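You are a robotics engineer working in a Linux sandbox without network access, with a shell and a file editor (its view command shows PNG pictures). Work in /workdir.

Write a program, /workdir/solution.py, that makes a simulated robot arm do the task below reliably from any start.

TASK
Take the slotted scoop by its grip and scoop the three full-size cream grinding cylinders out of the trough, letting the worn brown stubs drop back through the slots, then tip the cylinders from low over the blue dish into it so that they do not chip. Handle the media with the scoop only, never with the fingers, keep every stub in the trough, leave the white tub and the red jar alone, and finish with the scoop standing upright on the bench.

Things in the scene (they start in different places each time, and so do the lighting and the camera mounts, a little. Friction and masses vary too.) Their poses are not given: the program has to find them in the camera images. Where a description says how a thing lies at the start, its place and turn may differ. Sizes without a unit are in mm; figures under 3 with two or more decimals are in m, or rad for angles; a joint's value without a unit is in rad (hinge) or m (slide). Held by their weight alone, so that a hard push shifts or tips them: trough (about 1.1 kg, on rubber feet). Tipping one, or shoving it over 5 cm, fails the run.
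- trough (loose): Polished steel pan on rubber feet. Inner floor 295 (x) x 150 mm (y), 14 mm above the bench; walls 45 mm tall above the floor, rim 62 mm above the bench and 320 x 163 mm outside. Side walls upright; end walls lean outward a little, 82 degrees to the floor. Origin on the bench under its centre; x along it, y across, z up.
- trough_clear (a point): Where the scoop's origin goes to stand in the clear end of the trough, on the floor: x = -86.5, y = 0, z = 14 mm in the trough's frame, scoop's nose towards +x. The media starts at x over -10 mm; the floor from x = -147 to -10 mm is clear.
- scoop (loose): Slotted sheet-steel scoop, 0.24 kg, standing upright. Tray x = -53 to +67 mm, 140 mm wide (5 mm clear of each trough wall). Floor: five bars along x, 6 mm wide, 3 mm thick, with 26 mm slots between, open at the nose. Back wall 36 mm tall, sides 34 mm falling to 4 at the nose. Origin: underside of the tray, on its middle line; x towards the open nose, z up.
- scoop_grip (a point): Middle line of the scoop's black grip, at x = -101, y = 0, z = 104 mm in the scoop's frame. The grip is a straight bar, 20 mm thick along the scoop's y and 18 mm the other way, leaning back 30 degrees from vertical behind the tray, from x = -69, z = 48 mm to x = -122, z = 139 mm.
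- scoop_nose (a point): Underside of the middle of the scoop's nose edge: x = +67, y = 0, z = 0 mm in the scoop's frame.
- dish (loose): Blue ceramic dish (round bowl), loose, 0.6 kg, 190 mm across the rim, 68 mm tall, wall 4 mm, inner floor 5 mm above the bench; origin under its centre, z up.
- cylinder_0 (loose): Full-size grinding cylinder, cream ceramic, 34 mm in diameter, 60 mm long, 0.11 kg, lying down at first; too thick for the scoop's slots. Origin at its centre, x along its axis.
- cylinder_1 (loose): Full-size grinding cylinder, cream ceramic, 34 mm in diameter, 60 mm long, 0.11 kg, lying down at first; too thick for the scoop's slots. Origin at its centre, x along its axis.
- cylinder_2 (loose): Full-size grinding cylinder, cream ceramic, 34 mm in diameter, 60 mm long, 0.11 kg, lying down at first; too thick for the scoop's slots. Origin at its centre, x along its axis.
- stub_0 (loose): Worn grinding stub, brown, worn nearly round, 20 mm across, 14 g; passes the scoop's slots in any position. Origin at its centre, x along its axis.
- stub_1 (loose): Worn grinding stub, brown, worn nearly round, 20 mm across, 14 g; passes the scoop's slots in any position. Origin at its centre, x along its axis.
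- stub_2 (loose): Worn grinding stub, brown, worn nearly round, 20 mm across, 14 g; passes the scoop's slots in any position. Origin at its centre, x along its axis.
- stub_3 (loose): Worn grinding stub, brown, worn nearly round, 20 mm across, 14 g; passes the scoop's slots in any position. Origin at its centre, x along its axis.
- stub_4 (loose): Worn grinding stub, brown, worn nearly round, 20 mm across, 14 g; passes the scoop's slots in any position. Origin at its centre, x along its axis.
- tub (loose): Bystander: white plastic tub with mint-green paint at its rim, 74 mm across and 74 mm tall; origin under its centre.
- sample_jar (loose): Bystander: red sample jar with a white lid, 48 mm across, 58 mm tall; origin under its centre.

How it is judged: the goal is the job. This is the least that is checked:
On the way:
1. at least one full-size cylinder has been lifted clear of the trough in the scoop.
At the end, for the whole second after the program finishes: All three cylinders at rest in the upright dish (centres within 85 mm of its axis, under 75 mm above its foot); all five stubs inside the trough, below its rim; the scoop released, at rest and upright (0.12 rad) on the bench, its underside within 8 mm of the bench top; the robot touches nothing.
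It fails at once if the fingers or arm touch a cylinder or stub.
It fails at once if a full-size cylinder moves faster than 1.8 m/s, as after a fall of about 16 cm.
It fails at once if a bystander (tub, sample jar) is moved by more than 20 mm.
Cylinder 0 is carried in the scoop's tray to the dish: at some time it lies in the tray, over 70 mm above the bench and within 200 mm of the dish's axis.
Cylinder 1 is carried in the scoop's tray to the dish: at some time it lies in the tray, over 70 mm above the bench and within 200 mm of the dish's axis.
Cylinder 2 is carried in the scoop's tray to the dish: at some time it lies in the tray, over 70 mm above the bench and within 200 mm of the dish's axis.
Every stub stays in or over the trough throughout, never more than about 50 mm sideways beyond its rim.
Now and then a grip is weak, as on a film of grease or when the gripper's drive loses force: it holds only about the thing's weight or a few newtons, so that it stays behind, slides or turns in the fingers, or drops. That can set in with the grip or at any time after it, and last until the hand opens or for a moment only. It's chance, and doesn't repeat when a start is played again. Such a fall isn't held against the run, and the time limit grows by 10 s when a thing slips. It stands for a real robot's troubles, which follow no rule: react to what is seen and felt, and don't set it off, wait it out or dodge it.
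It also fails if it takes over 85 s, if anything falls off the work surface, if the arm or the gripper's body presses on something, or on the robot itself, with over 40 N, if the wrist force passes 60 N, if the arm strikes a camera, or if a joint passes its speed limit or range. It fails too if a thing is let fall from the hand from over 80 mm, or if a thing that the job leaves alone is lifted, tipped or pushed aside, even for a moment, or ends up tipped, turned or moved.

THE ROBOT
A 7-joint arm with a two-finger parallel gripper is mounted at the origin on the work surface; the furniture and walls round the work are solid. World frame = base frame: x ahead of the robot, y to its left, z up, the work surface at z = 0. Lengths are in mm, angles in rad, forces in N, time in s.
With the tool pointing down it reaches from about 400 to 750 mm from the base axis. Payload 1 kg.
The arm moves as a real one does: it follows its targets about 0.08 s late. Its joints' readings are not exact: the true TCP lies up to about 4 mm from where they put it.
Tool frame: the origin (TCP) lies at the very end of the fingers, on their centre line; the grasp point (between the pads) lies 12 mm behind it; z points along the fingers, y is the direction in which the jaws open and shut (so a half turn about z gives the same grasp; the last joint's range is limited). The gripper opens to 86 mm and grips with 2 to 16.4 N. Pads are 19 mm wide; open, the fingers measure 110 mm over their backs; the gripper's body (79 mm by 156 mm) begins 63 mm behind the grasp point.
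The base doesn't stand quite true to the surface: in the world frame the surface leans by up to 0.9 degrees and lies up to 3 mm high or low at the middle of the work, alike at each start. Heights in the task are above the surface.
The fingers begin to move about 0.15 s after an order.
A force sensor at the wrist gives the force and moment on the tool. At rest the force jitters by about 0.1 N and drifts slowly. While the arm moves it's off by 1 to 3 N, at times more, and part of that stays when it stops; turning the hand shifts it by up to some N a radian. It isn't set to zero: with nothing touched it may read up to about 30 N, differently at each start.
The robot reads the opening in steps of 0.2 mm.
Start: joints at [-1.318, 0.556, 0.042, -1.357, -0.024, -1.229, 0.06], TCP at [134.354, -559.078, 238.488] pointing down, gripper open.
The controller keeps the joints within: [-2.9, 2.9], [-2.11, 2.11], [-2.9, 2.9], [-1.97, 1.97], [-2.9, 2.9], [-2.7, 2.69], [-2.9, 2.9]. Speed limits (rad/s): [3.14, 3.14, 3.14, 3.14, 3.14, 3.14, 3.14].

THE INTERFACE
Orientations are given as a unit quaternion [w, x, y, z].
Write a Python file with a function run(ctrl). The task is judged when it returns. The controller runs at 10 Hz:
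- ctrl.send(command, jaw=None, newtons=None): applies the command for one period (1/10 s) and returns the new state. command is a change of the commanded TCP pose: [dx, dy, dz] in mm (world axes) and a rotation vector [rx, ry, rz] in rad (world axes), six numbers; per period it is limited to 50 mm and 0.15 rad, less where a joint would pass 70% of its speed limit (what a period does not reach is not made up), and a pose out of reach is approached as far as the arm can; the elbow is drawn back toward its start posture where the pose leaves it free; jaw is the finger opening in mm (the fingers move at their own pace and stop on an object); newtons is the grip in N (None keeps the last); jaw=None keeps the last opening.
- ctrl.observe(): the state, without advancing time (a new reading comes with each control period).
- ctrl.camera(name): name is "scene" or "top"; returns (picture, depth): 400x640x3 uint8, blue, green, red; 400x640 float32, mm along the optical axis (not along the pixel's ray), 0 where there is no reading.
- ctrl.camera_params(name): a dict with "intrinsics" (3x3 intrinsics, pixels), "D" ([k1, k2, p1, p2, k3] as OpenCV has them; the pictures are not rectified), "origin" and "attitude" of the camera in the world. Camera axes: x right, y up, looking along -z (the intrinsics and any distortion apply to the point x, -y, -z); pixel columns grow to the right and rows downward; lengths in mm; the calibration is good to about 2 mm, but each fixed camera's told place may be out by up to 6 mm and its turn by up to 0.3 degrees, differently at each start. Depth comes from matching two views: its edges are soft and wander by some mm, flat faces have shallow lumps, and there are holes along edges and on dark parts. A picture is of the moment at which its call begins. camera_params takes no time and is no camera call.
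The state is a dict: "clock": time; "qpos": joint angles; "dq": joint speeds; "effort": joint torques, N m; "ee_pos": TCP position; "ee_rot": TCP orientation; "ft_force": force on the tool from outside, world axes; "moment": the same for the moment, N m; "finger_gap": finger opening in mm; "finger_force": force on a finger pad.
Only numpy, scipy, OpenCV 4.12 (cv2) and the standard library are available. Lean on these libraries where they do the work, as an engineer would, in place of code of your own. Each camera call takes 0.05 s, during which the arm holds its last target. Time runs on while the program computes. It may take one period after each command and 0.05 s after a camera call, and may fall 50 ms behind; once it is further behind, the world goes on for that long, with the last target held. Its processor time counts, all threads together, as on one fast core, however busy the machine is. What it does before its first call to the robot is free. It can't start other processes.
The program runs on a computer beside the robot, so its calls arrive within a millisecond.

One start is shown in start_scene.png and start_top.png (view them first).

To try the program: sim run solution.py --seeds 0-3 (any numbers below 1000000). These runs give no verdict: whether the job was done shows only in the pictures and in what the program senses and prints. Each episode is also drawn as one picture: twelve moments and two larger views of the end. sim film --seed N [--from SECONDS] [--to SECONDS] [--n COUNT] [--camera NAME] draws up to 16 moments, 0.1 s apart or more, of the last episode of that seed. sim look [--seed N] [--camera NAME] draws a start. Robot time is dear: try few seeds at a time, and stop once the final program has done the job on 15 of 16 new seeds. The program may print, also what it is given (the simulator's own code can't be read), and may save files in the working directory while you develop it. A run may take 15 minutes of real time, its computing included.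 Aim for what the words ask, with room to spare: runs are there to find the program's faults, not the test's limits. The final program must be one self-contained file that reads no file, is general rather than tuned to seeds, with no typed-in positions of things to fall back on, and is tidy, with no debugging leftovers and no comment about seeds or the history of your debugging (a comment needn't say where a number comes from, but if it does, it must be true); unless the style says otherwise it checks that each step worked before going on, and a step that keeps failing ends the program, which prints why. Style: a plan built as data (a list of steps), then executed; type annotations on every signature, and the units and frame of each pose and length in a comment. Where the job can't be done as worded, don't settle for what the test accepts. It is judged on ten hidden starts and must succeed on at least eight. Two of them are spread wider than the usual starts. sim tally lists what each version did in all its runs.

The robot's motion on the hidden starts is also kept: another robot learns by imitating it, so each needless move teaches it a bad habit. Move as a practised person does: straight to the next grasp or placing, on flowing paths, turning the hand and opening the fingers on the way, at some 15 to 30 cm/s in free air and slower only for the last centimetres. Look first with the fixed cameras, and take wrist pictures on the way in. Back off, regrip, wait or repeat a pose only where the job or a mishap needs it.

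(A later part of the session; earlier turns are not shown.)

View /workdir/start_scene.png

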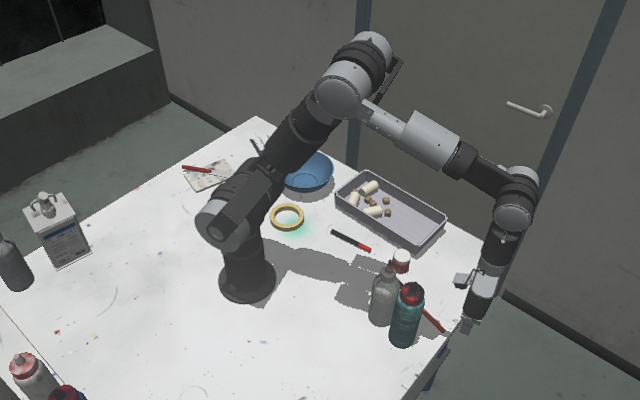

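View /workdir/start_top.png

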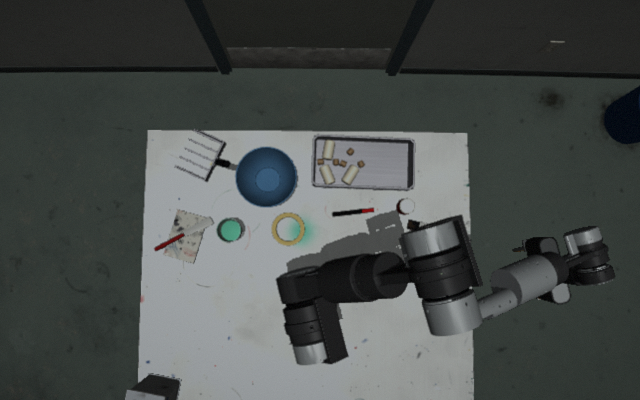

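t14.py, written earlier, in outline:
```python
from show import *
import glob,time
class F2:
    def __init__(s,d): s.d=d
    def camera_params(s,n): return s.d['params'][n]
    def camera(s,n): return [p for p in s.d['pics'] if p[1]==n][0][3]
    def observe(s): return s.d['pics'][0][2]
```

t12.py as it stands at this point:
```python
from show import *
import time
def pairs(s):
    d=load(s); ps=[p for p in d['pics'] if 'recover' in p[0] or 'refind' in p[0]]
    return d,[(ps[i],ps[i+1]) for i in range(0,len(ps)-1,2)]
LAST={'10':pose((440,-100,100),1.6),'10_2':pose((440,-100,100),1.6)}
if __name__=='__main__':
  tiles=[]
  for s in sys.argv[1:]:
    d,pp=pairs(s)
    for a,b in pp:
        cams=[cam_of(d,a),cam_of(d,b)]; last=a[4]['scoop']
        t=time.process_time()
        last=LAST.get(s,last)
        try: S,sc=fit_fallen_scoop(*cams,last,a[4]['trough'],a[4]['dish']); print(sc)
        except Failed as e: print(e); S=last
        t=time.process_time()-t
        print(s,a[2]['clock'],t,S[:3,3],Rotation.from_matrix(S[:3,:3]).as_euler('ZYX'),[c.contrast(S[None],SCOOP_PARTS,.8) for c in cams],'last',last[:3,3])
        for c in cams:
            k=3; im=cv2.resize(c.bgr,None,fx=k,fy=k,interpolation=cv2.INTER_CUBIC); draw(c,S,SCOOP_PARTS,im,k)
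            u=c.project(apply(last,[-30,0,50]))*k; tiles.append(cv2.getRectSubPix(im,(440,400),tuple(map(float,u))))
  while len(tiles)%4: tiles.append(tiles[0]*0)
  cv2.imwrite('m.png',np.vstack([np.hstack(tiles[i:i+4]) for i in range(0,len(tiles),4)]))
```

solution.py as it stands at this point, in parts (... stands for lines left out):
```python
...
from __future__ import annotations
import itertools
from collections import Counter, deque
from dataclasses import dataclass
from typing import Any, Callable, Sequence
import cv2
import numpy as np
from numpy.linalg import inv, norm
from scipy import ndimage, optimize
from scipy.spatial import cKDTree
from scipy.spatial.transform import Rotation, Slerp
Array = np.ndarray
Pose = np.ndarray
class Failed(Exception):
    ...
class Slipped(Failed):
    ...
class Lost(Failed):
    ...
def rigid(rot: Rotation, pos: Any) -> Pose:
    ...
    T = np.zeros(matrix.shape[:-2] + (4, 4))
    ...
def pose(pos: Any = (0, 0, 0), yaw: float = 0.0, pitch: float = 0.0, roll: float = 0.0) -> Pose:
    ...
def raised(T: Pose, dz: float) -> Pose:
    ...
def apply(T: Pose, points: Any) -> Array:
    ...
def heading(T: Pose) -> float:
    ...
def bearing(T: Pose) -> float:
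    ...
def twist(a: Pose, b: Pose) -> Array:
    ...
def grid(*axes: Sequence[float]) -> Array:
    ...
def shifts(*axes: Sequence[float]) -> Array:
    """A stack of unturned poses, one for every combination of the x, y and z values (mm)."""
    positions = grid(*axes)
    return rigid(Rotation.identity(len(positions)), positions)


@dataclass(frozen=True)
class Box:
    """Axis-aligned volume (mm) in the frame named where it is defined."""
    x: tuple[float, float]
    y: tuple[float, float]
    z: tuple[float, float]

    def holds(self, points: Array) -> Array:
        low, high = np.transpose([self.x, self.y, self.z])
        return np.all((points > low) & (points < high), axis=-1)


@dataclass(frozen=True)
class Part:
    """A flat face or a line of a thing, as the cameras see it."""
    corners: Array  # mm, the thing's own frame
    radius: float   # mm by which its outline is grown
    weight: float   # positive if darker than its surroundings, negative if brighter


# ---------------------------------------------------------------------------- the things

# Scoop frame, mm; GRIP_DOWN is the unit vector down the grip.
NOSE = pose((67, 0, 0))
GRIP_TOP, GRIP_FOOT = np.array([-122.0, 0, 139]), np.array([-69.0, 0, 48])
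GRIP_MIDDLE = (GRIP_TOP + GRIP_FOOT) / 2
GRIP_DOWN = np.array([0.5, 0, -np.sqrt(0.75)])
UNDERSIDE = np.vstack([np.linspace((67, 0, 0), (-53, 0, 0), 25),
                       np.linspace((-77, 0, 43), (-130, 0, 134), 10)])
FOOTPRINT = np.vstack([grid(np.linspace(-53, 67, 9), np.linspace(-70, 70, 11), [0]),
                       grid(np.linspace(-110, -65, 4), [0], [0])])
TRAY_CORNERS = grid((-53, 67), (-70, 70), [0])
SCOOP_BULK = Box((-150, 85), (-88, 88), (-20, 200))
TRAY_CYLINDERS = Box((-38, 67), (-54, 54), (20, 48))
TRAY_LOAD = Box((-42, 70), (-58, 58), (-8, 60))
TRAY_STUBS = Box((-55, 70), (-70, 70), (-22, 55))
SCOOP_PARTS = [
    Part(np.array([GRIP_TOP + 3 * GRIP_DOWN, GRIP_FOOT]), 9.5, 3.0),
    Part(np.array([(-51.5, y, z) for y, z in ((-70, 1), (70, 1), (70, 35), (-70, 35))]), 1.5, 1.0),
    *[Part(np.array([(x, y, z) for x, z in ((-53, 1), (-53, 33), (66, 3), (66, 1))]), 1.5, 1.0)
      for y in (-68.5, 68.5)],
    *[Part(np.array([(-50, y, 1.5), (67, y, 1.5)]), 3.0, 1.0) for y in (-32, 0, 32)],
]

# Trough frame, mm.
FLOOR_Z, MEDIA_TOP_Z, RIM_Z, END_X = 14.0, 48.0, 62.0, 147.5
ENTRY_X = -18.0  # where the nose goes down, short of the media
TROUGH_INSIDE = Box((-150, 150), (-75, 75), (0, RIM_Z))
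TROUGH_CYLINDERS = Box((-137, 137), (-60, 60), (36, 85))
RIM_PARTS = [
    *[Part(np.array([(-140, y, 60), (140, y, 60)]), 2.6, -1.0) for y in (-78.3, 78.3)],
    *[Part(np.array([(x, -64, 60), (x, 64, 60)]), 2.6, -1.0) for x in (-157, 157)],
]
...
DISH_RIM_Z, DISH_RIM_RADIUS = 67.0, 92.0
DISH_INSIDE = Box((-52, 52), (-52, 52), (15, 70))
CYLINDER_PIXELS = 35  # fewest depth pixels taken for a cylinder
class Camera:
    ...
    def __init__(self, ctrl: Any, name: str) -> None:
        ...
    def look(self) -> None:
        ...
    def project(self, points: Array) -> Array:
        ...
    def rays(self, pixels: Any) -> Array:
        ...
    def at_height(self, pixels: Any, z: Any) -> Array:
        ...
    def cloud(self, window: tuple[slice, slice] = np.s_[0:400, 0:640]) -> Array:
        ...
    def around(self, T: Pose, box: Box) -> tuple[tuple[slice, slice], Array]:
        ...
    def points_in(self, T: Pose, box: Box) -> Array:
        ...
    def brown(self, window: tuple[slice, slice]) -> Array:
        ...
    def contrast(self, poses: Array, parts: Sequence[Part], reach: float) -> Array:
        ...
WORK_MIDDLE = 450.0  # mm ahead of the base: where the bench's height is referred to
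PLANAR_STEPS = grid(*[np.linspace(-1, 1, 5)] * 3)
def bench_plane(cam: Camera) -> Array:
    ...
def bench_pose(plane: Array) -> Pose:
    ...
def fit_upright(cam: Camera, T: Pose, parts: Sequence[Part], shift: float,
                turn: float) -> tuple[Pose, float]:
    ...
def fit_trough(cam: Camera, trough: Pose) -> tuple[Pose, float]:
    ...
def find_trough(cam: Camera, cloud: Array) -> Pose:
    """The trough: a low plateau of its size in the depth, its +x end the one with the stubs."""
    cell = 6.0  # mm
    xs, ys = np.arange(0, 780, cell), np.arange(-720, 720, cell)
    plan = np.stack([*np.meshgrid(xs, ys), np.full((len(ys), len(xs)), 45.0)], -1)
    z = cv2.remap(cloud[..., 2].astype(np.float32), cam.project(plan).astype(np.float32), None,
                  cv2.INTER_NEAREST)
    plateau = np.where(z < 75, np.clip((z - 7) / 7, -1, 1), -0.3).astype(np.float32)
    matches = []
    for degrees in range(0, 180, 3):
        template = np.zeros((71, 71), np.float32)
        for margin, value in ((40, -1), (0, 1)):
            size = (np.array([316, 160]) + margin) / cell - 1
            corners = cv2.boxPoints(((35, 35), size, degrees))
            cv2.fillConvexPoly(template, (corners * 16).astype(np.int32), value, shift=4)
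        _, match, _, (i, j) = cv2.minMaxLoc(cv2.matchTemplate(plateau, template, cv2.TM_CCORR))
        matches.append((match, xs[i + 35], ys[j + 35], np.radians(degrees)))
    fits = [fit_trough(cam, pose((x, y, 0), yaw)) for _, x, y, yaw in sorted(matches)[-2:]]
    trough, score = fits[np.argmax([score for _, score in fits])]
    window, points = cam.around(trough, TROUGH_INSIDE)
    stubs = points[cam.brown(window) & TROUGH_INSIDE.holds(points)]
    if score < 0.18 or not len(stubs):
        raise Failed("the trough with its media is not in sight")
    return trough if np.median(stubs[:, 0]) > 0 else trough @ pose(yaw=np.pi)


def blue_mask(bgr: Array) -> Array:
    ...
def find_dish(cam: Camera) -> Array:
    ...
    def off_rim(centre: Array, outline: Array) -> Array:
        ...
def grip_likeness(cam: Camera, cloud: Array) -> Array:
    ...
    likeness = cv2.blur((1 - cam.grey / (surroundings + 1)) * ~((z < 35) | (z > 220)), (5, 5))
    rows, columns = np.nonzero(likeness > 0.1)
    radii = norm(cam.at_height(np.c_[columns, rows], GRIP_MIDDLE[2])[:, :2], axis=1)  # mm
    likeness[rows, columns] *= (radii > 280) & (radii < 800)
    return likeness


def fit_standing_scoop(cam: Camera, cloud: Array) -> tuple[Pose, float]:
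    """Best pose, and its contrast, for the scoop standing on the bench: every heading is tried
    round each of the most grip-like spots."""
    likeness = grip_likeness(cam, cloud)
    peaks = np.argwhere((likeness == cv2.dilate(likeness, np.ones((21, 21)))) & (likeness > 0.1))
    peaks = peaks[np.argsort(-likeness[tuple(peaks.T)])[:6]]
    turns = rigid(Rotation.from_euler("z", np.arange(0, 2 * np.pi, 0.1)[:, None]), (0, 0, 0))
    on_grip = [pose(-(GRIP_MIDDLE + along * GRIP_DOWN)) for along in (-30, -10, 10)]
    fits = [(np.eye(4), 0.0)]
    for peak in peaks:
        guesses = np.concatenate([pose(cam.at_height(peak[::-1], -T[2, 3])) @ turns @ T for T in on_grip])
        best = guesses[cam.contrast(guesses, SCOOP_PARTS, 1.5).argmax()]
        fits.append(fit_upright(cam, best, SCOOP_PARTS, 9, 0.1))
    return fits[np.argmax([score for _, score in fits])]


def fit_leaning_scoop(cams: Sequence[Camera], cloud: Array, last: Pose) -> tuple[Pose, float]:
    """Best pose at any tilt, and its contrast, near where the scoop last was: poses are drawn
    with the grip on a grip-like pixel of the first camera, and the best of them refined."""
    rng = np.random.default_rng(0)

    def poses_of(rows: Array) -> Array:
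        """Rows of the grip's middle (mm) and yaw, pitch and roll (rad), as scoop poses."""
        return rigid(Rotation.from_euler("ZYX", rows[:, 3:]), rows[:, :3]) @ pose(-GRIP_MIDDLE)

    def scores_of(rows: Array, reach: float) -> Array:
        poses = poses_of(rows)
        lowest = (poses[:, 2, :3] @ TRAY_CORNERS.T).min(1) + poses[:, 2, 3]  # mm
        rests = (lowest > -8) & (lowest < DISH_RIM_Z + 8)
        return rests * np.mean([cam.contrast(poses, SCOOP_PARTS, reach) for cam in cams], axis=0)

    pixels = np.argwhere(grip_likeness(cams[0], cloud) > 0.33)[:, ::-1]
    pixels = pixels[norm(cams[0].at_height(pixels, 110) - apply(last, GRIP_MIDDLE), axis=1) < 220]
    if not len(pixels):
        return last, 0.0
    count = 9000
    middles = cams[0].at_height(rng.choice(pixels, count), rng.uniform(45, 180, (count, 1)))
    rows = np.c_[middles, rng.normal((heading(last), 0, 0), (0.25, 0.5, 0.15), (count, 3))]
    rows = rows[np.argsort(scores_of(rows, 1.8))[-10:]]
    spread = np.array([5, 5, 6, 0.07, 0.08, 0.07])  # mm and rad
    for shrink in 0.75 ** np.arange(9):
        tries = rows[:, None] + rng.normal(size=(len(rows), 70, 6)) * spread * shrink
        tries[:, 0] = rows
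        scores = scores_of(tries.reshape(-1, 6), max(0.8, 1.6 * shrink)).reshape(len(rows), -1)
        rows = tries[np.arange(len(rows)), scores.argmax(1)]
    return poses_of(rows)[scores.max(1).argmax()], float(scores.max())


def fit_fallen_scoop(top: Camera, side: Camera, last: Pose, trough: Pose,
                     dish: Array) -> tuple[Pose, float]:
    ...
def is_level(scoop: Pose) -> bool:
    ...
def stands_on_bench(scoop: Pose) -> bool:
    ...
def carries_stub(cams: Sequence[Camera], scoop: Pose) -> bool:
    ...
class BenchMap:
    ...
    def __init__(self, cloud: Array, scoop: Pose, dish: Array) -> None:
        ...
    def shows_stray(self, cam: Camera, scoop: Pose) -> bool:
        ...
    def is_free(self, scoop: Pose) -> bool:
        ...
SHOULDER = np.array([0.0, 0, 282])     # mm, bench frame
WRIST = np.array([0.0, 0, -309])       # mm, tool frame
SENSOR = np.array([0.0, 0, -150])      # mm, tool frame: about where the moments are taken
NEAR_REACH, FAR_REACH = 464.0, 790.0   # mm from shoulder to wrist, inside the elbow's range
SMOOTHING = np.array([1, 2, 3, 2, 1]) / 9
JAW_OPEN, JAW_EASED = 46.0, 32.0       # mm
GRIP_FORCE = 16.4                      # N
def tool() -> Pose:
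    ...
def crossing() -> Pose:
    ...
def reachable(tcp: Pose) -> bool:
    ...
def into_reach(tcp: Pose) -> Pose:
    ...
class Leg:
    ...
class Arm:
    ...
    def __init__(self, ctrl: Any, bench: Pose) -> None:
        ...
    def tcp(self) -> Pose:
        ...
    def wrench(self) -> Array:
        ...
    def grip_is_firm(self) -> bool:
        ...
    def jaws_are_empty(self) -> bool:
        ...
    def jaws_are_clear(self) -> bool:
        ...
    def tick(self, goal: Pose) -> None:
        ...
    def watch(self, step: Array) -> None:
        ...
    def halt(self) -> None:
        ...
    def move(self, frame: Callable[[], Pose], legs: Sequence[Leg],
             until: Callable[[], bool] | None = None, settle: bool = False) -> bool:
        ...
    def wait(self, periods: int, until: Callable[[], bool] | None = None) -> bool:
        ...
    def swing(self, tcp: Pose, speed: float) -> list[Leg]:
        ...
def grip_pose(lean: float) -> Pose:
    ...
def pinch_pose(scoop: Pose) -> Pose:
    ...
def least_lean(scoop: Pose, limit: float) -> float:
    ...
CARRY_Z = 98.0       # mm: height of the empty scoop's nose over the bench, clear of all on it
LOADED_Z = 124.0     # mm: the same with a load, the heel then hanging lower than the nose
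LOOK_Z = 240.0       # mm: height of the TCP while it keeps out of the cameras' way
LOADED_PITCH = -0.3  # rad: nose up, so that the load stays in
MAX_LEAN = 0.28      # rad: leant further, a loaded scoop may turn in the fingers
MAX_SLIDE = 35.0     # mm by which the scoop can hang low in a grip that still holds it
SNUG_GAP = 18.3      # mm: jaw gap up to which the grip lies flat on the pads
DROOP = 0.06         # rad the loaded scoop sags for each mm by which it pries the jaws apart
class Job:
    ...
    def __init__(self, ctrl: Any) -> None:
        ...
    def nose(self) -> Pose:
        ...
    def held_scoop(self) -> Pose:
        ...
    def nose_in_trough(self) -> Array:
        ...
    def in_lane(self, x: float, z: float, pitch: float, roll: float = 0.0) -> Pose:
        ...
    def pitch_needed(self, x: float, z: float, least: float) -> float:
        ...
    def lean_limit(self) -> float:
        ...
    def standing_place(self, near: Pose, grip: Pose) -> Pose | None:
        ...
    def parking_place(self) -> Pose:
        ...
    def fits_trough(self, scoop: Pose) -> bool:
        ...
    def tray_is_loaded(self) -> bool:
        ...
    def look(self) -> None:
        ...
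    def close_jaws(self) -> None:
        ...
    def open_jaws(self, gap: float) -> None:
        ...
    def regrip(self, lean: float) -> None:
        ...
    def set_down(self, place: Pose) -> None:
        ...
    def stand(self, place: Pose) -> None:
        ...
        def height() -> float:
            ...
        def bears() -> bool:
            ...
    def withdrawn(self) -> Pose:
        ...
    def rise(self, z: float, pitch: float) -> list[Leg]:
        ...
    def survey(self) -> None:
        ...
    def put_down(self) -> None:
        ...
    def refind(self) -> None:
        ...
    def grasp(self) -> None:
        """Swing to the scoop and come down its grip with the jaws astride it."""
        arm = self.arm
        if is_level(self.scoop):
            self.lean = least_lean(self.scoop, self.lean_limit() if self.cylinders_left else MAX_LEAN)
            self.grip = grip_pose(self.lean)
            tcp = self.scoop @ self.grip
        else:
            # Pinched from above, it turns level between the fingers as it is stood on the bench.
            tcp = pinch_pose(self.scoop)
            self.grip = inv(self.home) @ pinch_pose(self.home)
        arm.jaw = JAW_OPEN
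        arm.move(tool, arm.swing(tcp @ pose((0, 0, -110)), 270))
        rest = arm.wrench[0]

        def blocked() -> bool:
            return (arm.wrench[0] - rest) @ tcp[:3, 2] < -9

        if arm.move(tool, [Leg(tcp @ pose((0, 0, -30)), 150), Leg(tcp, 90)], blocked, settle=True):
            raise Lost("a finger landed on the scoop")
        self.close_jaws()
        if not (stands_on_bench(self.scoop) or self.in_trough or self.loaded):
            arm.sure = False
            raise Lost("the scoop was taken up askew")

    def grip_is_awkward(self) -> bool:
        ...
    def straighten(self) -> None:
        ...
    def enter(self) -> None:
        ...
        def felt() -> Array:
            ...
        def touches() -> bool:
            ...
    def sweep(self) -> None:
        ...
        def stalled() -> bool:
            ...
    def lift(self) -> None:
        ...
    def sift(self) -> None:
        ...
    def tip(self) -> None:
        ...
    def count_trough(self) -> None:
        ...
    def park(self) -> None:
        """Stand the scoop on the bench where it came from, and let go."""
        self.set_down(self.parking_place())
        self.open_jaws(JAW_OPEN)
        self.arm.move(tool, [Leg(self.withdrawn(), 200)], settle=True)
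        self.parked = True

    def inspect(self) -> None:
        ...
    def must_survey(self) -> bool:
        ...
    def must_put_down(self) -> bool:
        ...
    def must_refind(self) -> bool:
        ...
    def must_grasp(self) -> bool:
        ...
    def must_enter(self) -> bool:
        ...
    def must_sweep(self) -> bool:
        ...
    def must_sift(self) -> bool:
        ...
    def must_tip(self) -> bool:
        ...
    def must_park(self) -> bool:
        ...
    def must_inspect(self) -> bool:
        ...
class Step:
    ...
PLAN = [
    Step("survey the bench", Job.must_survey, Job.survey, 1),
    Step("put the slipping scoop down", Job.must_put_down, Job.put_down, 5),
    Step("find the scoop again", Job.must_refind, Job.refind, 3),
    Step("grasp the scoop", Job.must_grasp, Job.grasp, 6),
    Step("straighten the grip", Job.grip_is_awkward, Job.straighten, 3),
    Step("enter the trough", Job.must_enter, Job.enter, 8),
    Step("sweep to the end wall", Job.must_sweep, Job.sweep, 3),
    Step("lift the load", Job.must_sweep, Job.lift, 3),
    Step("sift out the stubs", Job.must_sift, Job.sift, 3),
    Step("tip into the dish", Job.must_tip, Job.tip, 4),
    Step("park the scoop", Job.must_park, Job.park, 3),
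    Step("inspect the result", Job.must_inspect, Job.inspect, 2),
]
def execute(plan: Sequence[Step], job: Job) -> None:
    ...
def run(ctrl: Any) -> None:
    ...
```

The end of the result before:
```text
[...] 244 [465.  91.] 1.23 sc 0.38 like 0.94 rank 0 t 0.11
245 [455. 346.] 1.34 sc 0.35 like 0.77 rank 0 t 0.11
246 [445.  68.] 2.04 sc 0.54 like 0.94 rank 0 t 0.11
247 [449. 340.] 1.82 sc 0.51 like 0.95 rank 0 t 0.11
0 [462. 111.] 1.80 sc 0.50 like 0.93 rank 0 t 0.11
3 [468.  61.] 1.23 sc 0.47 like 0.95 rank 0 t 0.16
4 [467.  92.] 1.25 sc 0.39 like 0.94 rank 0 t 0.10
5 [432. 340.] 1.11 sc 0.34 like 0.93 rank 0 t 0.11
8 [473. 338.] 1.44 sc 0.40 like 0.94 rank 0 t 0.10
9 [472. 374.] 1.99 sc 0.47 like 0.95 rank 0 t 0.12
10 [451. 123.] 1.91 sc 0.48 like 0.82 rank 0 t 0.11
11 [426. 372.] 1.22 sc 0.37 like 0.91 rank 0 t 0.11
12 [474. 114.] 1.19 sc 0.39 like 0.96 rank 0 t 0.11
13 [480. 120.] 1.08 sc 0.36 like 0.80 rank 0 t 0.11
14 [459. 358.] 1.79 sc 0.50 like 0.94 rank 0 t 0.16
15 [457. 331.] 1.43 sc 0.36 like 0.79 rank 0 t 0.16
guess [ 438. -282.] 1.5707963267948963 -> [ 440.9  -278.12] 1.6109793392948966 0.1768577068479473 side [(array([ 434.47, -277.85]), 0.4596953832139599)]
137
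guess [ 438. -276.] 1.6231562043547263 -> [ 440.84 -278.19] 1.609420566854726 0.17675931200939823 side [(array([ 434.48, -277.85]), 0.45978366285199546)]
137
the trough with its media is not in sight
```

```bash
cd /workdir && python3 - <<'E'
s=open('solution.py').read()
def rep(a,b,n=1):
    global s
    assert s.count(a)==n,(s.count(a),a)
    s=s.replace(a,b)
def between(a,b,new):
    global s
    i=s.index(a); j=s.index(b,i); s=s[:i]+new+s[j:]
between('def fit_standing_scoop(','def fit_leaning_scoop(','''def fit_standing_scoop(cam: Camera, cloud: Array) -> tuple[Pose, float]:
    """Best pose, and its contrast, for the scoop standing on the bench: round each of the most
    grip-like spots, every heading is tried at which the bench shows through the tray."""
    likeness = grip_likeness(cam, cloud)
    peaks = np.argwhere((likeness == cv2.dilate(likeness, np.ones((21, 21)))) & (likeness > 0.25))
    bare = cv2.blur(np.float32(np.abs(cloud[..., 2]) < 15), (15, 15))
    turns = rigid(Rotation.from_euler("z", np.arange(0, 2 * np.pi, 0.07)[:, None]), (0, 0, 0))
    fits = [(np.eye(4), 0.0)]
    for peak in peaks[np.argsort(-likeness[tuple(peaks.T)])[:5]]:
        for along in (-36, -12, 12):  # mm down the grip from its middle to the spot
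            spot = GRIP_MIDDLE + along * GRIP_DOWN  # mm, scoop frame
            guesses = pose(cam.at_height(peak[::-1], spot[2])) @ turns @ pose(-spot)
            under = cam.project(guesses[:, :3, 3])[:, ::-1].T
            guesses = guesses[ndimage.map_coordinates(bare, under, order=0) > 0.3]
            if len(guesses):
                best = guesses[cam.contrast(guesses, SCOOP_PARTS, 1.5).argmax()]
                fits.append(fit_upright(cam, best, SCOOP_PARTS, 9, 0.1))
    return fits[np.argmax([score for _, score in fits])]


''')
rep("    if score < 0.18 or not len(stubs):","    if score < 0.1 or len(stubs) < 15:")
open('solution.py','w').write(s)
E
cat > t15.py <<'E'
from t14 import *
import solution
of=solution.fit_upright
for s,d in allstarts():
    j=Job(F2(d)); c=j.top; P=c.cloud(); L=[]
    def f(*a): r=of(*a); L.append(r); return r
    solution.fit_upright=f
    t=time.process_time(); S,sc=fit_standing_scoop(c,P); t=time.process_time()-t
    solution.fit_upright=of
    same=[round(x[1],2) for x in L if norm(twist(x[0],S)[:3])<4]; other=max([x[1] for x in L if norm(twist(x[0],S)[:3])>40],default=0); near=[(round(norm(twist(x[0],S)[:3])),round(x[1],2)) for x in L if 4<=norm(twist(x[0],S)[:3])<=40]
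    T=find_trough(c,P); w,p=c.around(T,TROUGH_INSIDE); b=p[c.brown(w)&TROUGH_INSIDE.holds(p)]
    print(s,S[:2,3].round(),'%.2f sc %.2f other %.2f t %.2f'%(heading(S),sc,other,t),len(same),near,'stubs',len(b),'%.2f'%(b[:,0]>-15).mean())
E
python3 t15.py
```

```text
106 [477. 321.] 1.26 sc 0.36 other 0.17 t 0.25 3 [] stubs 159 1.00
200 [454. 346.] 1.45 sc 0.45 other 0.27 t 0.38 3 [] stubs 146 1.00
201 [464. 352.] 1.62 sc 0.43 other 0.20 t 0.35 3 [] stubs 141 1.00
202 [459. 102.] 1.74 sc 0.56 other 0.26 t 0.29 3 [] stubs 146 1.00
203 [444. 378.] 1.51 sc 0.40 other 0.17 t 0.34 3 [] stubs 168 1.00
204 [436. 325.] 1.34 sc 0.36 other 0.15 t 0.16 3 [] stubs 158 1.00
205 [452. 325.] 1.16 sc 0.32 other 0.12 t 0.29 2 [(14, 0.18)] stubs 167 1.00
206 [459. 113.] 1.93 sc 0.45 other 0.00 t 0.10 2 [(5, 0.41)] stubs 134 1.00
207 [459. 127.] 1.35 sc 0.44 other 0.20 t 0.39 1 [(12, 0.39), (13, 0.39)] stubs 163 1.00
208 [443.  68.] 2.02 sc 0.53 other 0.17 t 0.37 1 [(22, 0.38), (14, 0.43)] stubs 141 1.00
209 [432.  77.] 1.78 sc 0.43 other 0.15 t 0.30 3 [] stubs 127 1.00
210 [470.  88.] 1.54 sc 0.40 other 0.15 t 0.27 3 [] stubs 121 1.00
211 [444. 374.] 1.64 sc 0.40 other 0.24 t 0.19 3 [] stubs 165 1.00
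212 [444. 110.] 1.69 sc 0.50 other 0.13 t 0.20 2 [(6, 0.44)] stubs 125 1.00
213 [444. 371.] 1.16 sc 0.34 other 0.23 t 0.27 3 [] stubs 125 1.00
214 [449.  97.] 1.09 sc 0.38 other 0.22 t 0.31 3 [] stubs 119 1.00
215 [455. 326.] 1.65 sc 0.51 other 0.20 t 0.32 3 [] stubs 148 1.00
216 [428.  75.] 1.55 sc 0.44 other 0.19 t 0.24 3 [] stubs 144 1.00
217 [476.  69.] 1.79 sc 0.50 other 0.16 t 0.19 3 [] stubs 137 1.00
218 [462.  82.] 1.19 sc 0.47 other 0.17 t 0.19 3 [] stubs 173 1.00
219 [463.  77.] 1.26 sc 0.29 other 0.18 t 0.32 1 [(18, 0.24), (10, 0.25)] stubs 112 1.00
220 [470.  72.] 2.06 sc 0.44 other 0.19 t 0.27 2 [(14, 0.31)] stubs 129 1.00
221 [443. 372.] 1.27 sc 0.43 other 0.24 t 0.34 3 [] stubs 127 1.00
222 [474. 322.] 1.61 sc 0.49 other 0.11 t 0.15 3 [] stubs 112 1.00
223 [447. 119.] 1.72 sc 0.49 other 0.16 t 0.15 3 [] stubs 154 1.00
224 [464. 362.] 2.00 sc 0.49 other 0.19 t 0.35 3 [] stubs 143 1.00
225 [466. 377.] 1.79 sc 0.57 other 0.20 t 0.22 3 [] stubs 160 1.00
226 [468. 321.] 1.13 sc 0.33 other 0.17 t 0.15 3 [] stubs 133 1.00
227 [425.  68.] 2.05 sc 0.43 other 0.11 t 0.30 2 [(5, 0.34)] stubs 140 1.00
228 [466. 339.] 2.03 sc 0.46 other 0.19 t 0.40 3 [] stubs 118 1.00
229 [457. 346.] 1.42 sc 0.38 other 0.15 t 0.33 3 [] stubs 147 1.00
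230 [446. 120.] 1.97 sc 0.49 other 0.21 t 0.27 3 [] stubs 154 1.00
231 [486.  73.] 1.20 sc 0.45 other 0.23 t 0.20 3 [] stubs 148 1.00
232 [442. 331.] 1.44 sc 0.35 other 0.17 t 0.22 3 [] stubs 132 1.00
233 [432. 369.] 1.45 sc 0.35 other 0.19 t 0.25 3 [] stubs 177 1.00
234 [455.  94.] 1.24 sc 0.31 other 0.20 t 0.30 3 [] stubs 172 1.00
235 [468. 103.] 1.43 sc 0.47 other 0.23 t 0.28 3 [] stubs 137 1.00
236 [433.  98.] 1.85 sc 0.41 other 0.17 t 0.33 1 [(19, 0.31), (9, 0.35)] stubs 136 1.00
237 [466. 326.] 1.31 sc 0.49 other 0.18 t 0.34 3 [] stubs 164 1.00
238 [430. 359.] 1.63 sc 0.46 other 0.19 t 0.35 3 [] stubs 136 1.00
239 [479. 328.] 1.13 sc 0.43 other 0.16 t 0.27 3 [] stubs 145 1.00
240 [450. 321.] 1.79 sc 0.57 other 0.20 t 0.29 3 [] stubs 169 1.00
241 [447.  72.] 1.56 sc 0.45 other 0.20 t 0.33 3 [] stubs 166 1.00
242 [465. 340.] 1.71 sc 0.56 other 0.15 t 0.25 3 [] stubs 152 1.00
243 [443. 342.] 1.84 sc 0.44 other 0.18 t 0.17 3 [] stubs 141 1.00
244 [465.  91.] 1.23 sc 0.38 other 0.12 t 0.20 3 [] stubs 122 1.00
245 [455. 346.] 1.34 sc 0.35 other 0.17 t 0.48 3 [] stubs 128 1.00
246 [445.  68.] 2.04 sc 0.54 other 0.23 t 0.29 1 [(18, 0.4), (12, 0.43)] stubs 159 1.00
247 [449. 340.] 1.82 sc 0.51 other 0.18 t 0.36 3 [] stubs 172 1.00
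0 [462. 111.] 1.80 sc 0.50 other 0.17 t 0.37 4 [(24, 0.36), (13, 0.43)] stubs 154 1.00
3 [468.  61.] 1.23 sc 0.47 other 0.22 t 0.35 3 [] stubs 134 1.00
4 [467.  92.] 1.25 sc 0.39 other 0.21 t 0.15 3 [] stubs 155 1.00
5 [432. 340.] 1.11 sc 0.34 other 0.20 t 0.31 3 [] stubs 146 1.00
8 [473. 338.] 1.45 sc 0.40 other 0.19 t 0.30 3 [] stubs 152 1.00
9 [472. 374.] 1.99 sc 0.47 other 0.16 t 0.15 3 [] stubs 151 1.00
10 [451. 123.] 1.91 sc 0.48 other 0.19 t 0.23 3 [] stubs 147 1.00
11 [426. 372.] 1.22 sc 0.37 other 0.10 t 0.26 3 [] stubs 159 1.00
12 [474. 114.] 1.19 sc 0.39 other 0.21 t 0.22 3 [] stubs 138 1.00
13 [480. 120.] 1.07 sc 0.36 other 0.23 t 0.30 3 [] stubs 132 1.00
14 [459. 359.] 1.79 sc 0.50 other 0.21 t 0.34 3 [] stubs 169 1.00
15 [457. 331.] 1.42 sc 0.36 other 0.21 t 0.28 3 [] stubs 136 1.00
```

```bash
cd /workdir && cat > t16.py <<'E'
from t14 import *
tiles=[]; res=[]
for s,d in allstarts():
    j=Job(F2(d)); j.survey(); S=j.scoop
    lean=least_lean(S,j.lean_limit()); tcp_=S@grip_pose(lean)
    a=np.linspace(0,2*np.pi,300); rim=np.c_[j.dish[0]+95*np.cos(a),j.dish[1]+95*np.sin(a),68+0*a]
    tr=apply(j.trough,np.vstack([grid([160],np.linspace(-80,80,80),[62]),grid(np.linspace(-160,160,160),[-81,81],[62])]))
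    o=[]
    for gap in (46,32):
        f=apply(tcp_,grid(np.linspace(-9.5,9.5,5),np.linspace(gap/2,gap/2+12,4),np.linspace(-60,0,21)))
        f=np.vstack([f,apply(tcp_,grid(np.linspace(-9.5,9.5,5),-np.linspace(gap/2,gap/2+12,4),np.linspace(-60,0,21)))])
        o.append(cKDTree(np.vstack([rim,tr])).query(f)[0].min())
    res.append((round(o[0],1),round(o[1],1),s,round(lean,2)))
    if s in('207','208','219','236','246','205'):
        for c in j.cams:
            k=4; im=cv2.resize(c.bgr,None,fx=k,fy=k,interpolation=cv2.INTER_CUBIC); draw(c,S,SCOOP_PARTS,im,k)
            im=cv2.getRectSubPix(im,(440,380),tuple(map(float,c.project(apply(S,[-30,0,40]))*k))); cv2.putText(im,s,(3,18),0,.6,(0,255,255),2); tiles.append(im)
print(sorted(res)[:14])
cv2.imwrite('m.png',np.vstack([np.hstack(tiles[i:i+4]) for i in range(0,len(tiles),4)]))
E
python3 t16.py
```

View /workdir/m.png

```text
[(np.float64(0.8), np.float64(3.0), '15', 0.12), (np.float64(6.5), np.float64(13.1), '219', 0.16), (np.float64(7.9), np.float64(13.8), '222', 0.0), (np.float64(8.7), np.float64(15.7), '203', 0.04), (np.float64(10.6), np.float64(16.9), '213', 0.38), (np.float64(11.9), np.float64(18.9), '232', 0.14), (np.float64(13.4), np.float64(19.2), '11', 0.42), (np.float64(13.7), np.float64(20.1), '237', 0.18), (np.float64(13.8), np.float64(20.5), '238', 0.0), (np.float64(14.6), np.float64(21.2), '244', 0.2), (np.float64(16.2), np.float64(21.9), '239', 0.34), (np.float64(18.9), np.float64(25.8), '245', 0.18), (np.float64(19.0), np.float64(25.5), '106', 0.18), (np.float64(21.7), np.float64(27.9), '221', 0.26)]
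```

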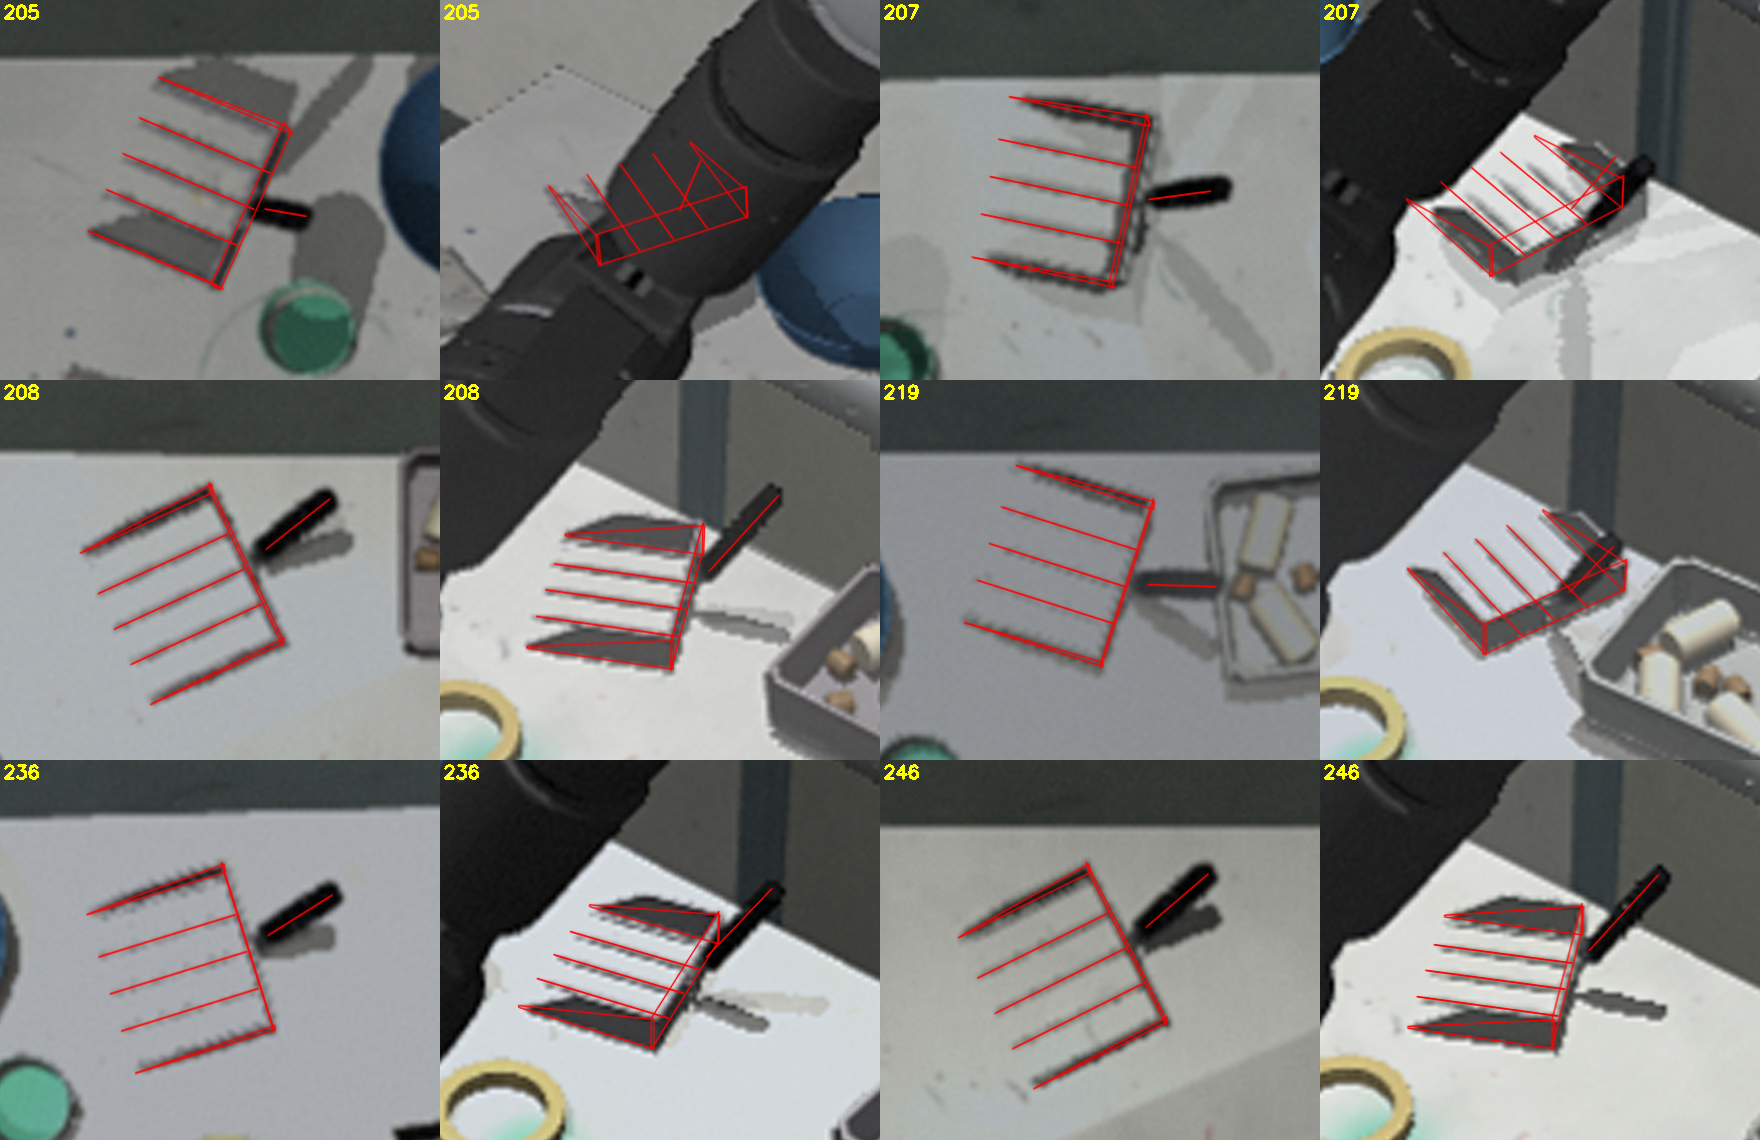

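```bash
cd /workdir && python3 - <<'E'
s=open('solution.py').read()
def rep(a,b,n=1):
    global s
    assert s.count(a)==n,(s.count(a),a)
    s=s.replace(a,b)
rep('''GRIP_FOOT]), 9.5, 3.0),
''','''GRIP_FOOT]), 9.5, 3.0),
    Part(GRIP_TOP + grid([0], (-5, 5), [0]), 8.0, 16.0),
''')
rep('''        if arm.move(tool, [Leg(tcp @ pose((0, 0, -30)), 150), Leg(tcp, 90)], blocked, settle=True):
            raise Lost("a finger landed on the scoop")
''','''        for short, speed, jaw in ((30, 150, JAW_OPEN), (12, 90, JAW_OPEN), (0, 90, JAW_EASED)):  # mm, mm/s
            arm.jaw = jaw
            if arm.move(tool, [Leg(tcp @ pose((0, 0, -short)), speed)], blocked, settle=short == 0):
                raise Lost("a finger landed on the scoop")
''')
rep('''        self.set_down(self.parking_place())
        self.open_jaws(JAW_OPEN)''','''        self.set_down(self.parking_place())
        self.open_jaws(JAW_EASED)''')
open('solution.py','w').write(s)
E
cat > t17.py <<'E'
from t14 import *
import solution
of=solution.fit_upright
for s,d in allstarts():
    j=Job(F2(d)); L=[]
    def f(*a):
        r=of(*a)
        if a[2] is SCOOP_PARTS: L.append(r)
        return r
    solution.fit_upright=f; j.survey(); solution.fit_upright=of
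    S=j.scoop; sc=max(x[1] for x in L)
    other=max([x[1] for x in L if norm(twist(x[0],S)[:3])>40],default=0); near=[(round(norm(twist(x[0],S)[:3])),round(x[1],2)) for x in L if 4<=norm(twist(x[0],S)[:3])<=40]
    g=S@shifts(np.arange(-20,21,2),np.arange(-10,11,2),[0]); S2,s2=of(j.side,g[j.side.contrast(g,SCOOP_PARTS,1.).argmax()],SCOOP_PARTS,3,.03)
    print(s,S[:2,3].round(),'%.2f sc %.2f other %.2f'%(heading(S),sc,other),near,'side %.2f'%s2,(inv(S)@S2)[:2,3].round(1) if s2>.28 else '')
E
python3 t17.py; python3 t12.py 10_2 10 4 3
```

```text
106 [481. 328.] 1.27 sc 0.38 other 0.24 [] side 0.06 
200 [457. 351.] 1.48 sc 0.45 other 0.26 [] side 0.08 
201 [463. 352.] 1.64 sc 0.45 other 0.26 [] side 0.08 
202 [459. 105.] 1.75 sc 0.57 other 0.27 [] side 0.53 [-3.8  2.9]
203 [449. 374.] 1.54 sc 0.39 other 0.26 [] side 0.09 
204 [436. 328.] 1.37 sc 0.34 other 0.22 [] side 0.09 
205 [452. 327.] 1.17 sc 0.37 other 0.23 [] side 0.02 
206 [456. 115.] 1.95 sc 0.45 other 0.00 [(21, 0.26)] side 0.35 [-7.5  1.5]
207 [459. 128.] 1.36 sc 0.47 other 0.27 [] side 0.52 [-22.2  -6.7]
208 [446.  67.] 2.02 sc 0.48 other 0.18 [(35, 0.33), (10, 0.46)] side 0.46 [3.5 1. ]
209 [433.  84.] 1.79 sc 0.44 other 0.20 [(21, 0.24)] side 0.49 [-4.5  3.6]
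210 [468. 100.] 1.55 sc 0.44 other 0.22 [] side 0.54 [-6.3  0.4]
211 [441. 383.] 1.63 sc 0.43 other 0.24 [(7, 0.43), (7, 0.43)] side 0.23 
212 [442. 110.] 1.71 sc 0.50 other 0.15 [(24, 0.28)] side 0.48 [-8.5  0.2]
213 [449. 370.] 1.16 sc 0.33 other 0.20 [] side 0.20 
214 [454. 100.] 1.09 sc 0.37 other 0.23 [] side 0.53 [-4.3  2.1]
215 [456. 326.] 1.68 sc 0.52 other 0.30 [] side 0.07 
216 [428.  71.] 1.57 sc 0.47 other 0.24 [(23, 0.26)] side 0.56 [-3.1 -1.8]
217 [473.  71.] 1.81 sc 0.48 other 0.17 [(19, 0.31)] side 0.52 [-2.5 -1.1]
218 [466.  88.] 1.21 sc 0.44 other 0.22 [(8, 0.43), (9, 0.43)] side 0.53 [-0.7  2. ]
219 [466.  85.] 1.27 sc 0.25 other 0.23 [] side 0.46 [-7.  0.]
220 [470.  72.] 2.06 sc 0.41 other 0.17 [] side 0.47 [-3.7  1.3]
221 [449. 372.] 1.28 sc 0.40 other 0.24 [] side 0.23 
222 [475. 330.] 1.61 sc 0.45 other 0.22 [] side 0.04 
223 [447. 120.] 1.73 sc 0.53 other 0.27 [] side 0.50 [-20.1   2.4]
224 [459. 365.] 2.02 sc 0.50 other 0.20 [] side 0.13 
225 [467. 383.] 1.81 sc 0.56 other 0.22 [] side 0.25 
226 [465. 325.] 1.13 sc 0.32 other 0.24 [] side 0.06 
227 [429.  69.] 2.05 sc 0.42 other 0.20 [(21, 0.23)] side 0.46 [-0.2  3.7]
228 [468. 343.] 2.05 sc 0.49 other 0.24 [] side 0.06 
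229 [463. 347.] 1.45 sc 0.39 other 0.20 [] side 0.05 
230 [447. 128.] 1.98 sc 0.51 other 0.25 [] side 0.38 [-11.4   6.8]
231 [480.  74.] 1.21 sc 0.44 other 0.23 [] side 0.54 [-8.4 -1.7]
232 [447. 333.] 1.47 sc 0.37 other 0.23 [] side 0.07 
233 [436. 366.] 1.45 sc 0.37 other 0.25 [] side 0.08 
234 [456.  96.] 1.25 sc 0.35 other 0.25 [] side 0.41 [2.3 7.6]
235 [463. 105.] 1.43 sc 0.40 other 0.22 [(7, 0.4), (22, 0.35)] side 0.43 [1.2 0.1]
236 [431. 100.] 1.88 sc 0.43 other 0.25 [(7, 0.42)] side 0.48 [-4.6  2.3]
237 [470. 327.] 1.32 sc 0.50 other 0.20 [] side 0.06 
238 [434. 368.] 1.65 sc 0.45 other 0.26 [] side 0.06 
239 [474. 328.] 1.16 sc 0.42 other 0.21 [] side 0.08 
240 [453. 326.] 1.80 sc 0.58 other 0.28 [] side 0.04 
241 [446.  70.] 1.58 sc 0.47 other 0.20 [(21, 0.29)] side 0.48 [-5.2 -0.8]
242 [466. 346.] 1.73 sc 0.56 other 0.22 [] side 0.05 
243 [441. 341.] 1.85 sc 0.46 other 0.27 [] side 0.07 
244 [463.  98.] 1.26 sc 0.38 other 0.21 [(11, 0.36)] side 0.41 [-5.6 -0.7]
245 [458. 345.] 1.34 sc 0.35 other 0.18 [] side 0.11 
246 [443.  74.] 2.06 sc 0.47 other 0.26 [(15, 0.44)] side 0.51 [-6.9  2.3]
247 [448. 346.] 1.82 sc 0.55 other 0.22 [] side 0.05 
0 [455. 122.] 1.81 sc 0.47 other 0.25 [(26, 0.28)] side 0.41 [-8.5  1.2]
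3 [468.  71.] 1.24 sc 0.45 other 0.23 [(20, 0.26)] side 0.56 [-12.2  -1.8]
4 [471. 102.] 1.26 sc 0.40 other 0.26 [] side 0.47 [-13.7   5.5]
5 [434. 343.] 1.14 sc 0.34 other 0.28 [] side 0.09 
8 [476. 343.] 1.46 sc 0.41 other 0.22 [] side 0.08 
9 [463. 380.] 1.99 sc 0.49 other 0.22 [] side 0.14 
10 [452. 124.] 1.93 sc 0.49 other 0.23 [(22, 0.28)] side 0.39 [-3.3  0.6]
11 [425. 372.] 1.22 sc 0.37 other 0.25 [] side 0.24 
12 [473. 112.] 1.20 sc 0.41 other 0.27 [] side 0.41 [-4.6 -0.2]
13 [478. 122.] 1.08 sc 0.35 other 0.21 [] side 0.52 [-4.4 -1.1]
14 [459. 361.] 1.81 sc 0.52 other 0.23 [] side 0.03 
15 [458. 332.] 1.43 sc 0.32 other 0.21 [] side 0.05 
0.37114463034212164
10_2 8.4333 1.4947605750000001 [ 439.14 -106.69   65.32] [ 1.68 -0.82  0.01] [array([0.45]), array([0.29])] last [ 440. -100.  100.]
0.27120624885196726
10_2 13.3 1.3148934479999999 [ 436.71 -100.65   66.56] [ 1.75 -0.83 -0.08] [array([0.44]), array([0.1])] last [ 440. -100.  100.]
0.353278640572304
10 9.2917 1.603804286 [ 441.28 -103.17   59.16] [ 1.51 -0.78  0.23] [array([0.41]), array([0.3])] last [ 440. -100.  100.]
0.42213685057530126
10 21.8 1.2325947949999998 [458.09 122.82   0.  ] [1.9 0.  0. ] [array([0.45]), array([0.29])] last [ 440. -100.  100.]
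0.4617733089190157
10 49.1417 1.1008000330000005 [407.87 138.75   0.  ] [1.57 0.   0.  ] [array([0.43]), array([0.43])] last [ 440. -100.  100.]
0.23421368589031077
4 12.3333 1.5325066790000008 [ 474.34 -240.15  101.29] [ 1.61 -1.11 -0.16] [array([0.29]), array([0.17])] last [ 404.74 -336.42   10.86]
0.348079722437559
4 18.5083 1.6660237909999989 [ 402.2  -320.83   14.  ] [1.44 0.   0.  ] [array([0.36]), array([0.19])] last [ 484.46 -334.57  -34.06]
0.5356290823356835
3 34.3167 2.8094443920000014 [442.26 180.6    0.  ] [1.58 0.   0.  ] [array([0.49]), array([0.2])] last [461.45 176.48   0.  ]
```

```bash
cd /workdir && sed -i '/Part(GRIP_TOP + grid(\[0\], (-5, 5)/d' solution.py && cat > t18.py <<'E'
from t14 import *
for s,d in allstarts():
    j=Job(F2(d)); j.survey(); S=j.scoop; c=j.top; P=c.cloud()
    L=grip_likeness(c,P); u=c.project(apply(S,GRIP_MIDDLE)).round().astype(int)
    w=np.s_[u[1]-18:u[1]+19,u[0]-18:u[0]+19]; g=c.grey[w]; l=L[w]; pk=np.unravel_index(l.argmax(),l.shape)
    dark=cv2.blur(g,(3,3))[pk]; thr=dark+.3*(np.percentile(g,75)-dark)
    m=ndimage.binary_opening(g<thr,np.ones((4,4))); lab,_=ndimage.label(m); m=lab==lab[pk]
    cen=np.argwhere(m).mean(0)[::-1]+u-18
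    e=apply(inv(S),c.at_height(cen,GRIP_MIDDLE[2]))-GRIP_MIDDLE
    g=S@shifts(np.arange(-20,21,2),np.arange(-10,11,2),[0]); S2,s2=fit_upright(j.side,g[j.side.contrast(g,SCOOP_PARTS,1.).argmax()],SCOOP_PARTS,3,.03)
    print(s,S[:2,3].round(),m.sum(),e[:2].round(1),'side',(inv(S)@S2)[:2,3].round(1) if s2>.28 else '')
E
python3 t18.py
```

```text
106 [480. 326.] 96 [6.3 1. ] side 
200 [456. 348.] 96 [3.7 1.7] side 
201 [463. 350.] 114 [3.5 1.3] side 
202 [459. 104.] 139 [0.1 1.6] side [-4.1  2.4]
203 [448. 372.] 118 [ 5.1 -0.7] side 
204 [435. 326.] 99 [4.4 0.1] side 
205 [451. 326.] 82 [2.2 2.4] side 
206 [456. 114.] 125 [-2.  -0.2] side [-8.2  0.3]
207 [459. 129.] 103 [-8.9 -3.9] side [-21.5  -7.9]
208 [446.  66.] 144 [3.4 1. ] side [1.9 0.4]
209 [433.  84.] 144 [0.1 0. ] side [-4.8  3.6]
210 [468.  97.] 130 [1.  1.5] side [-3.  -0.5]
211 [442. 373.] 96 [3.8 0.8] side 
212 [441. 110.] 138 [-2.   0.4] side [-8.8 -0. ]
213 [447. 368.] 96 [3.9 0.2] side 
214 [453.  98.] 119 [1.9 0.8] side [-1.5  2.9]
215 [456. 324.] 112 [ 2.  -0.7] side 
216 [428.  71.] 113 [-4.  -0.8] side [-3.  -2.2]
217 [473.  70.] 153 [2.4 2.8] side [-2.4 -2.2]
218 [465.  87.] 118 [4.8 0.4] side [1.5 2.4]
219 [464.  79.] 127 [4.9 0.1] side [-1.2  0.8]
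220 [471.  71.] 508 [-16.2 -26.3] side [-4.6  0.9]
221 [448. 368.] 99 [4.6 0.8] side 
222 [475. 328.] 132 [7.1 2.2] side 
223 [447. 119.] 112 [-4.2 -0.8] side [-19.6   2. ]
224 [460. 363.] 421 [-13.1 -29.3] side 
225 [468. 380.] 124 [3.7 1.3] side 
226 [464. 322.] 90 [ 3.5 -0.3] side 
227 [429.  69.] 143 [ 0.8 -0.5] side [-1.8  3.5]
228 [468. 341.] 145 [-2.4 -3.1] side 
229 [462. 344.] 103 [5.5 1.2] side 
230 [447. 126.] 147 [-0.1 -0.4] side [-11.    6.1]
231 [480.  76.] 137 [-8.2 -1.5] side [-7.7 -1.8]
232 [447. 330.] 97 [5.2 1.1] side 
233 [435. 362.] 92 [ 4.3 -0.5] side 
234 [455.  94.] 133 [4.  0.3] side [7.4 6.5]
235 [463. 103.] 131 [5.6 1. ] side [ 4.3 -0.4]
236 [431.  99.] 135 [1.  0.5] side [-4.8  2. ]
237 [469. 326.] 116 [5.  1.9] side 
238 [434. 364.] 119 [4.5 0.9] side 
239 [473. 328.] 95 [1.5 0.3] side 
240 [453. 324.] 143 [4.7 4. ] side 
241 [445.  68.] 126 [-1.  -0.2] side [-3.7 -1.3]
242 [466. 343.] 120 [5.3 1.8] side 
243 [441. 338.] 114 [ 2.9 -0.2] side 
244 [462.  93.] 103 [4.  0.1] side [ 0.3 -1. ]
245 [458. 344.] 116 [3.3 1.4] side 
246 [445.  70.] 161 [3.7 2.6] side [-3.4  1.7]
247 [451. 338.] 113 [3.3 0.9] side 
0 [458. 111.] 144 [7.7 2. ] side [2.6 1.4]
3 [467.  69.] 150 [-0.5  2. ] side [-8.9 -2.5]
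4 [468.  92.] 120 [3.5 0.7] side [-2.5  4.9]
5 [432. 340.] 81 [3.8 0.6] side 
8 [476. 339.] 112 [4.3 1.7] side 
9 [466. 374.] 109 [ 1.7 -0.7] side 
10 [452. 124.] 131 [-0.5  0.2] side [-3.6 -0.3]
11 [424. 371.] 102 [ 5.5 -0.1] side 
12 [472. 109.] 113 [2.6 1.1] side [-3.   0.8]
13 [477. 120.] 132 [2.9 1.5] side [-2.  -0.8]
14 [459. 359.] 117 [2.8 0.4] side 
15 [457. 328.] 111 [3.2 1.1] side
```

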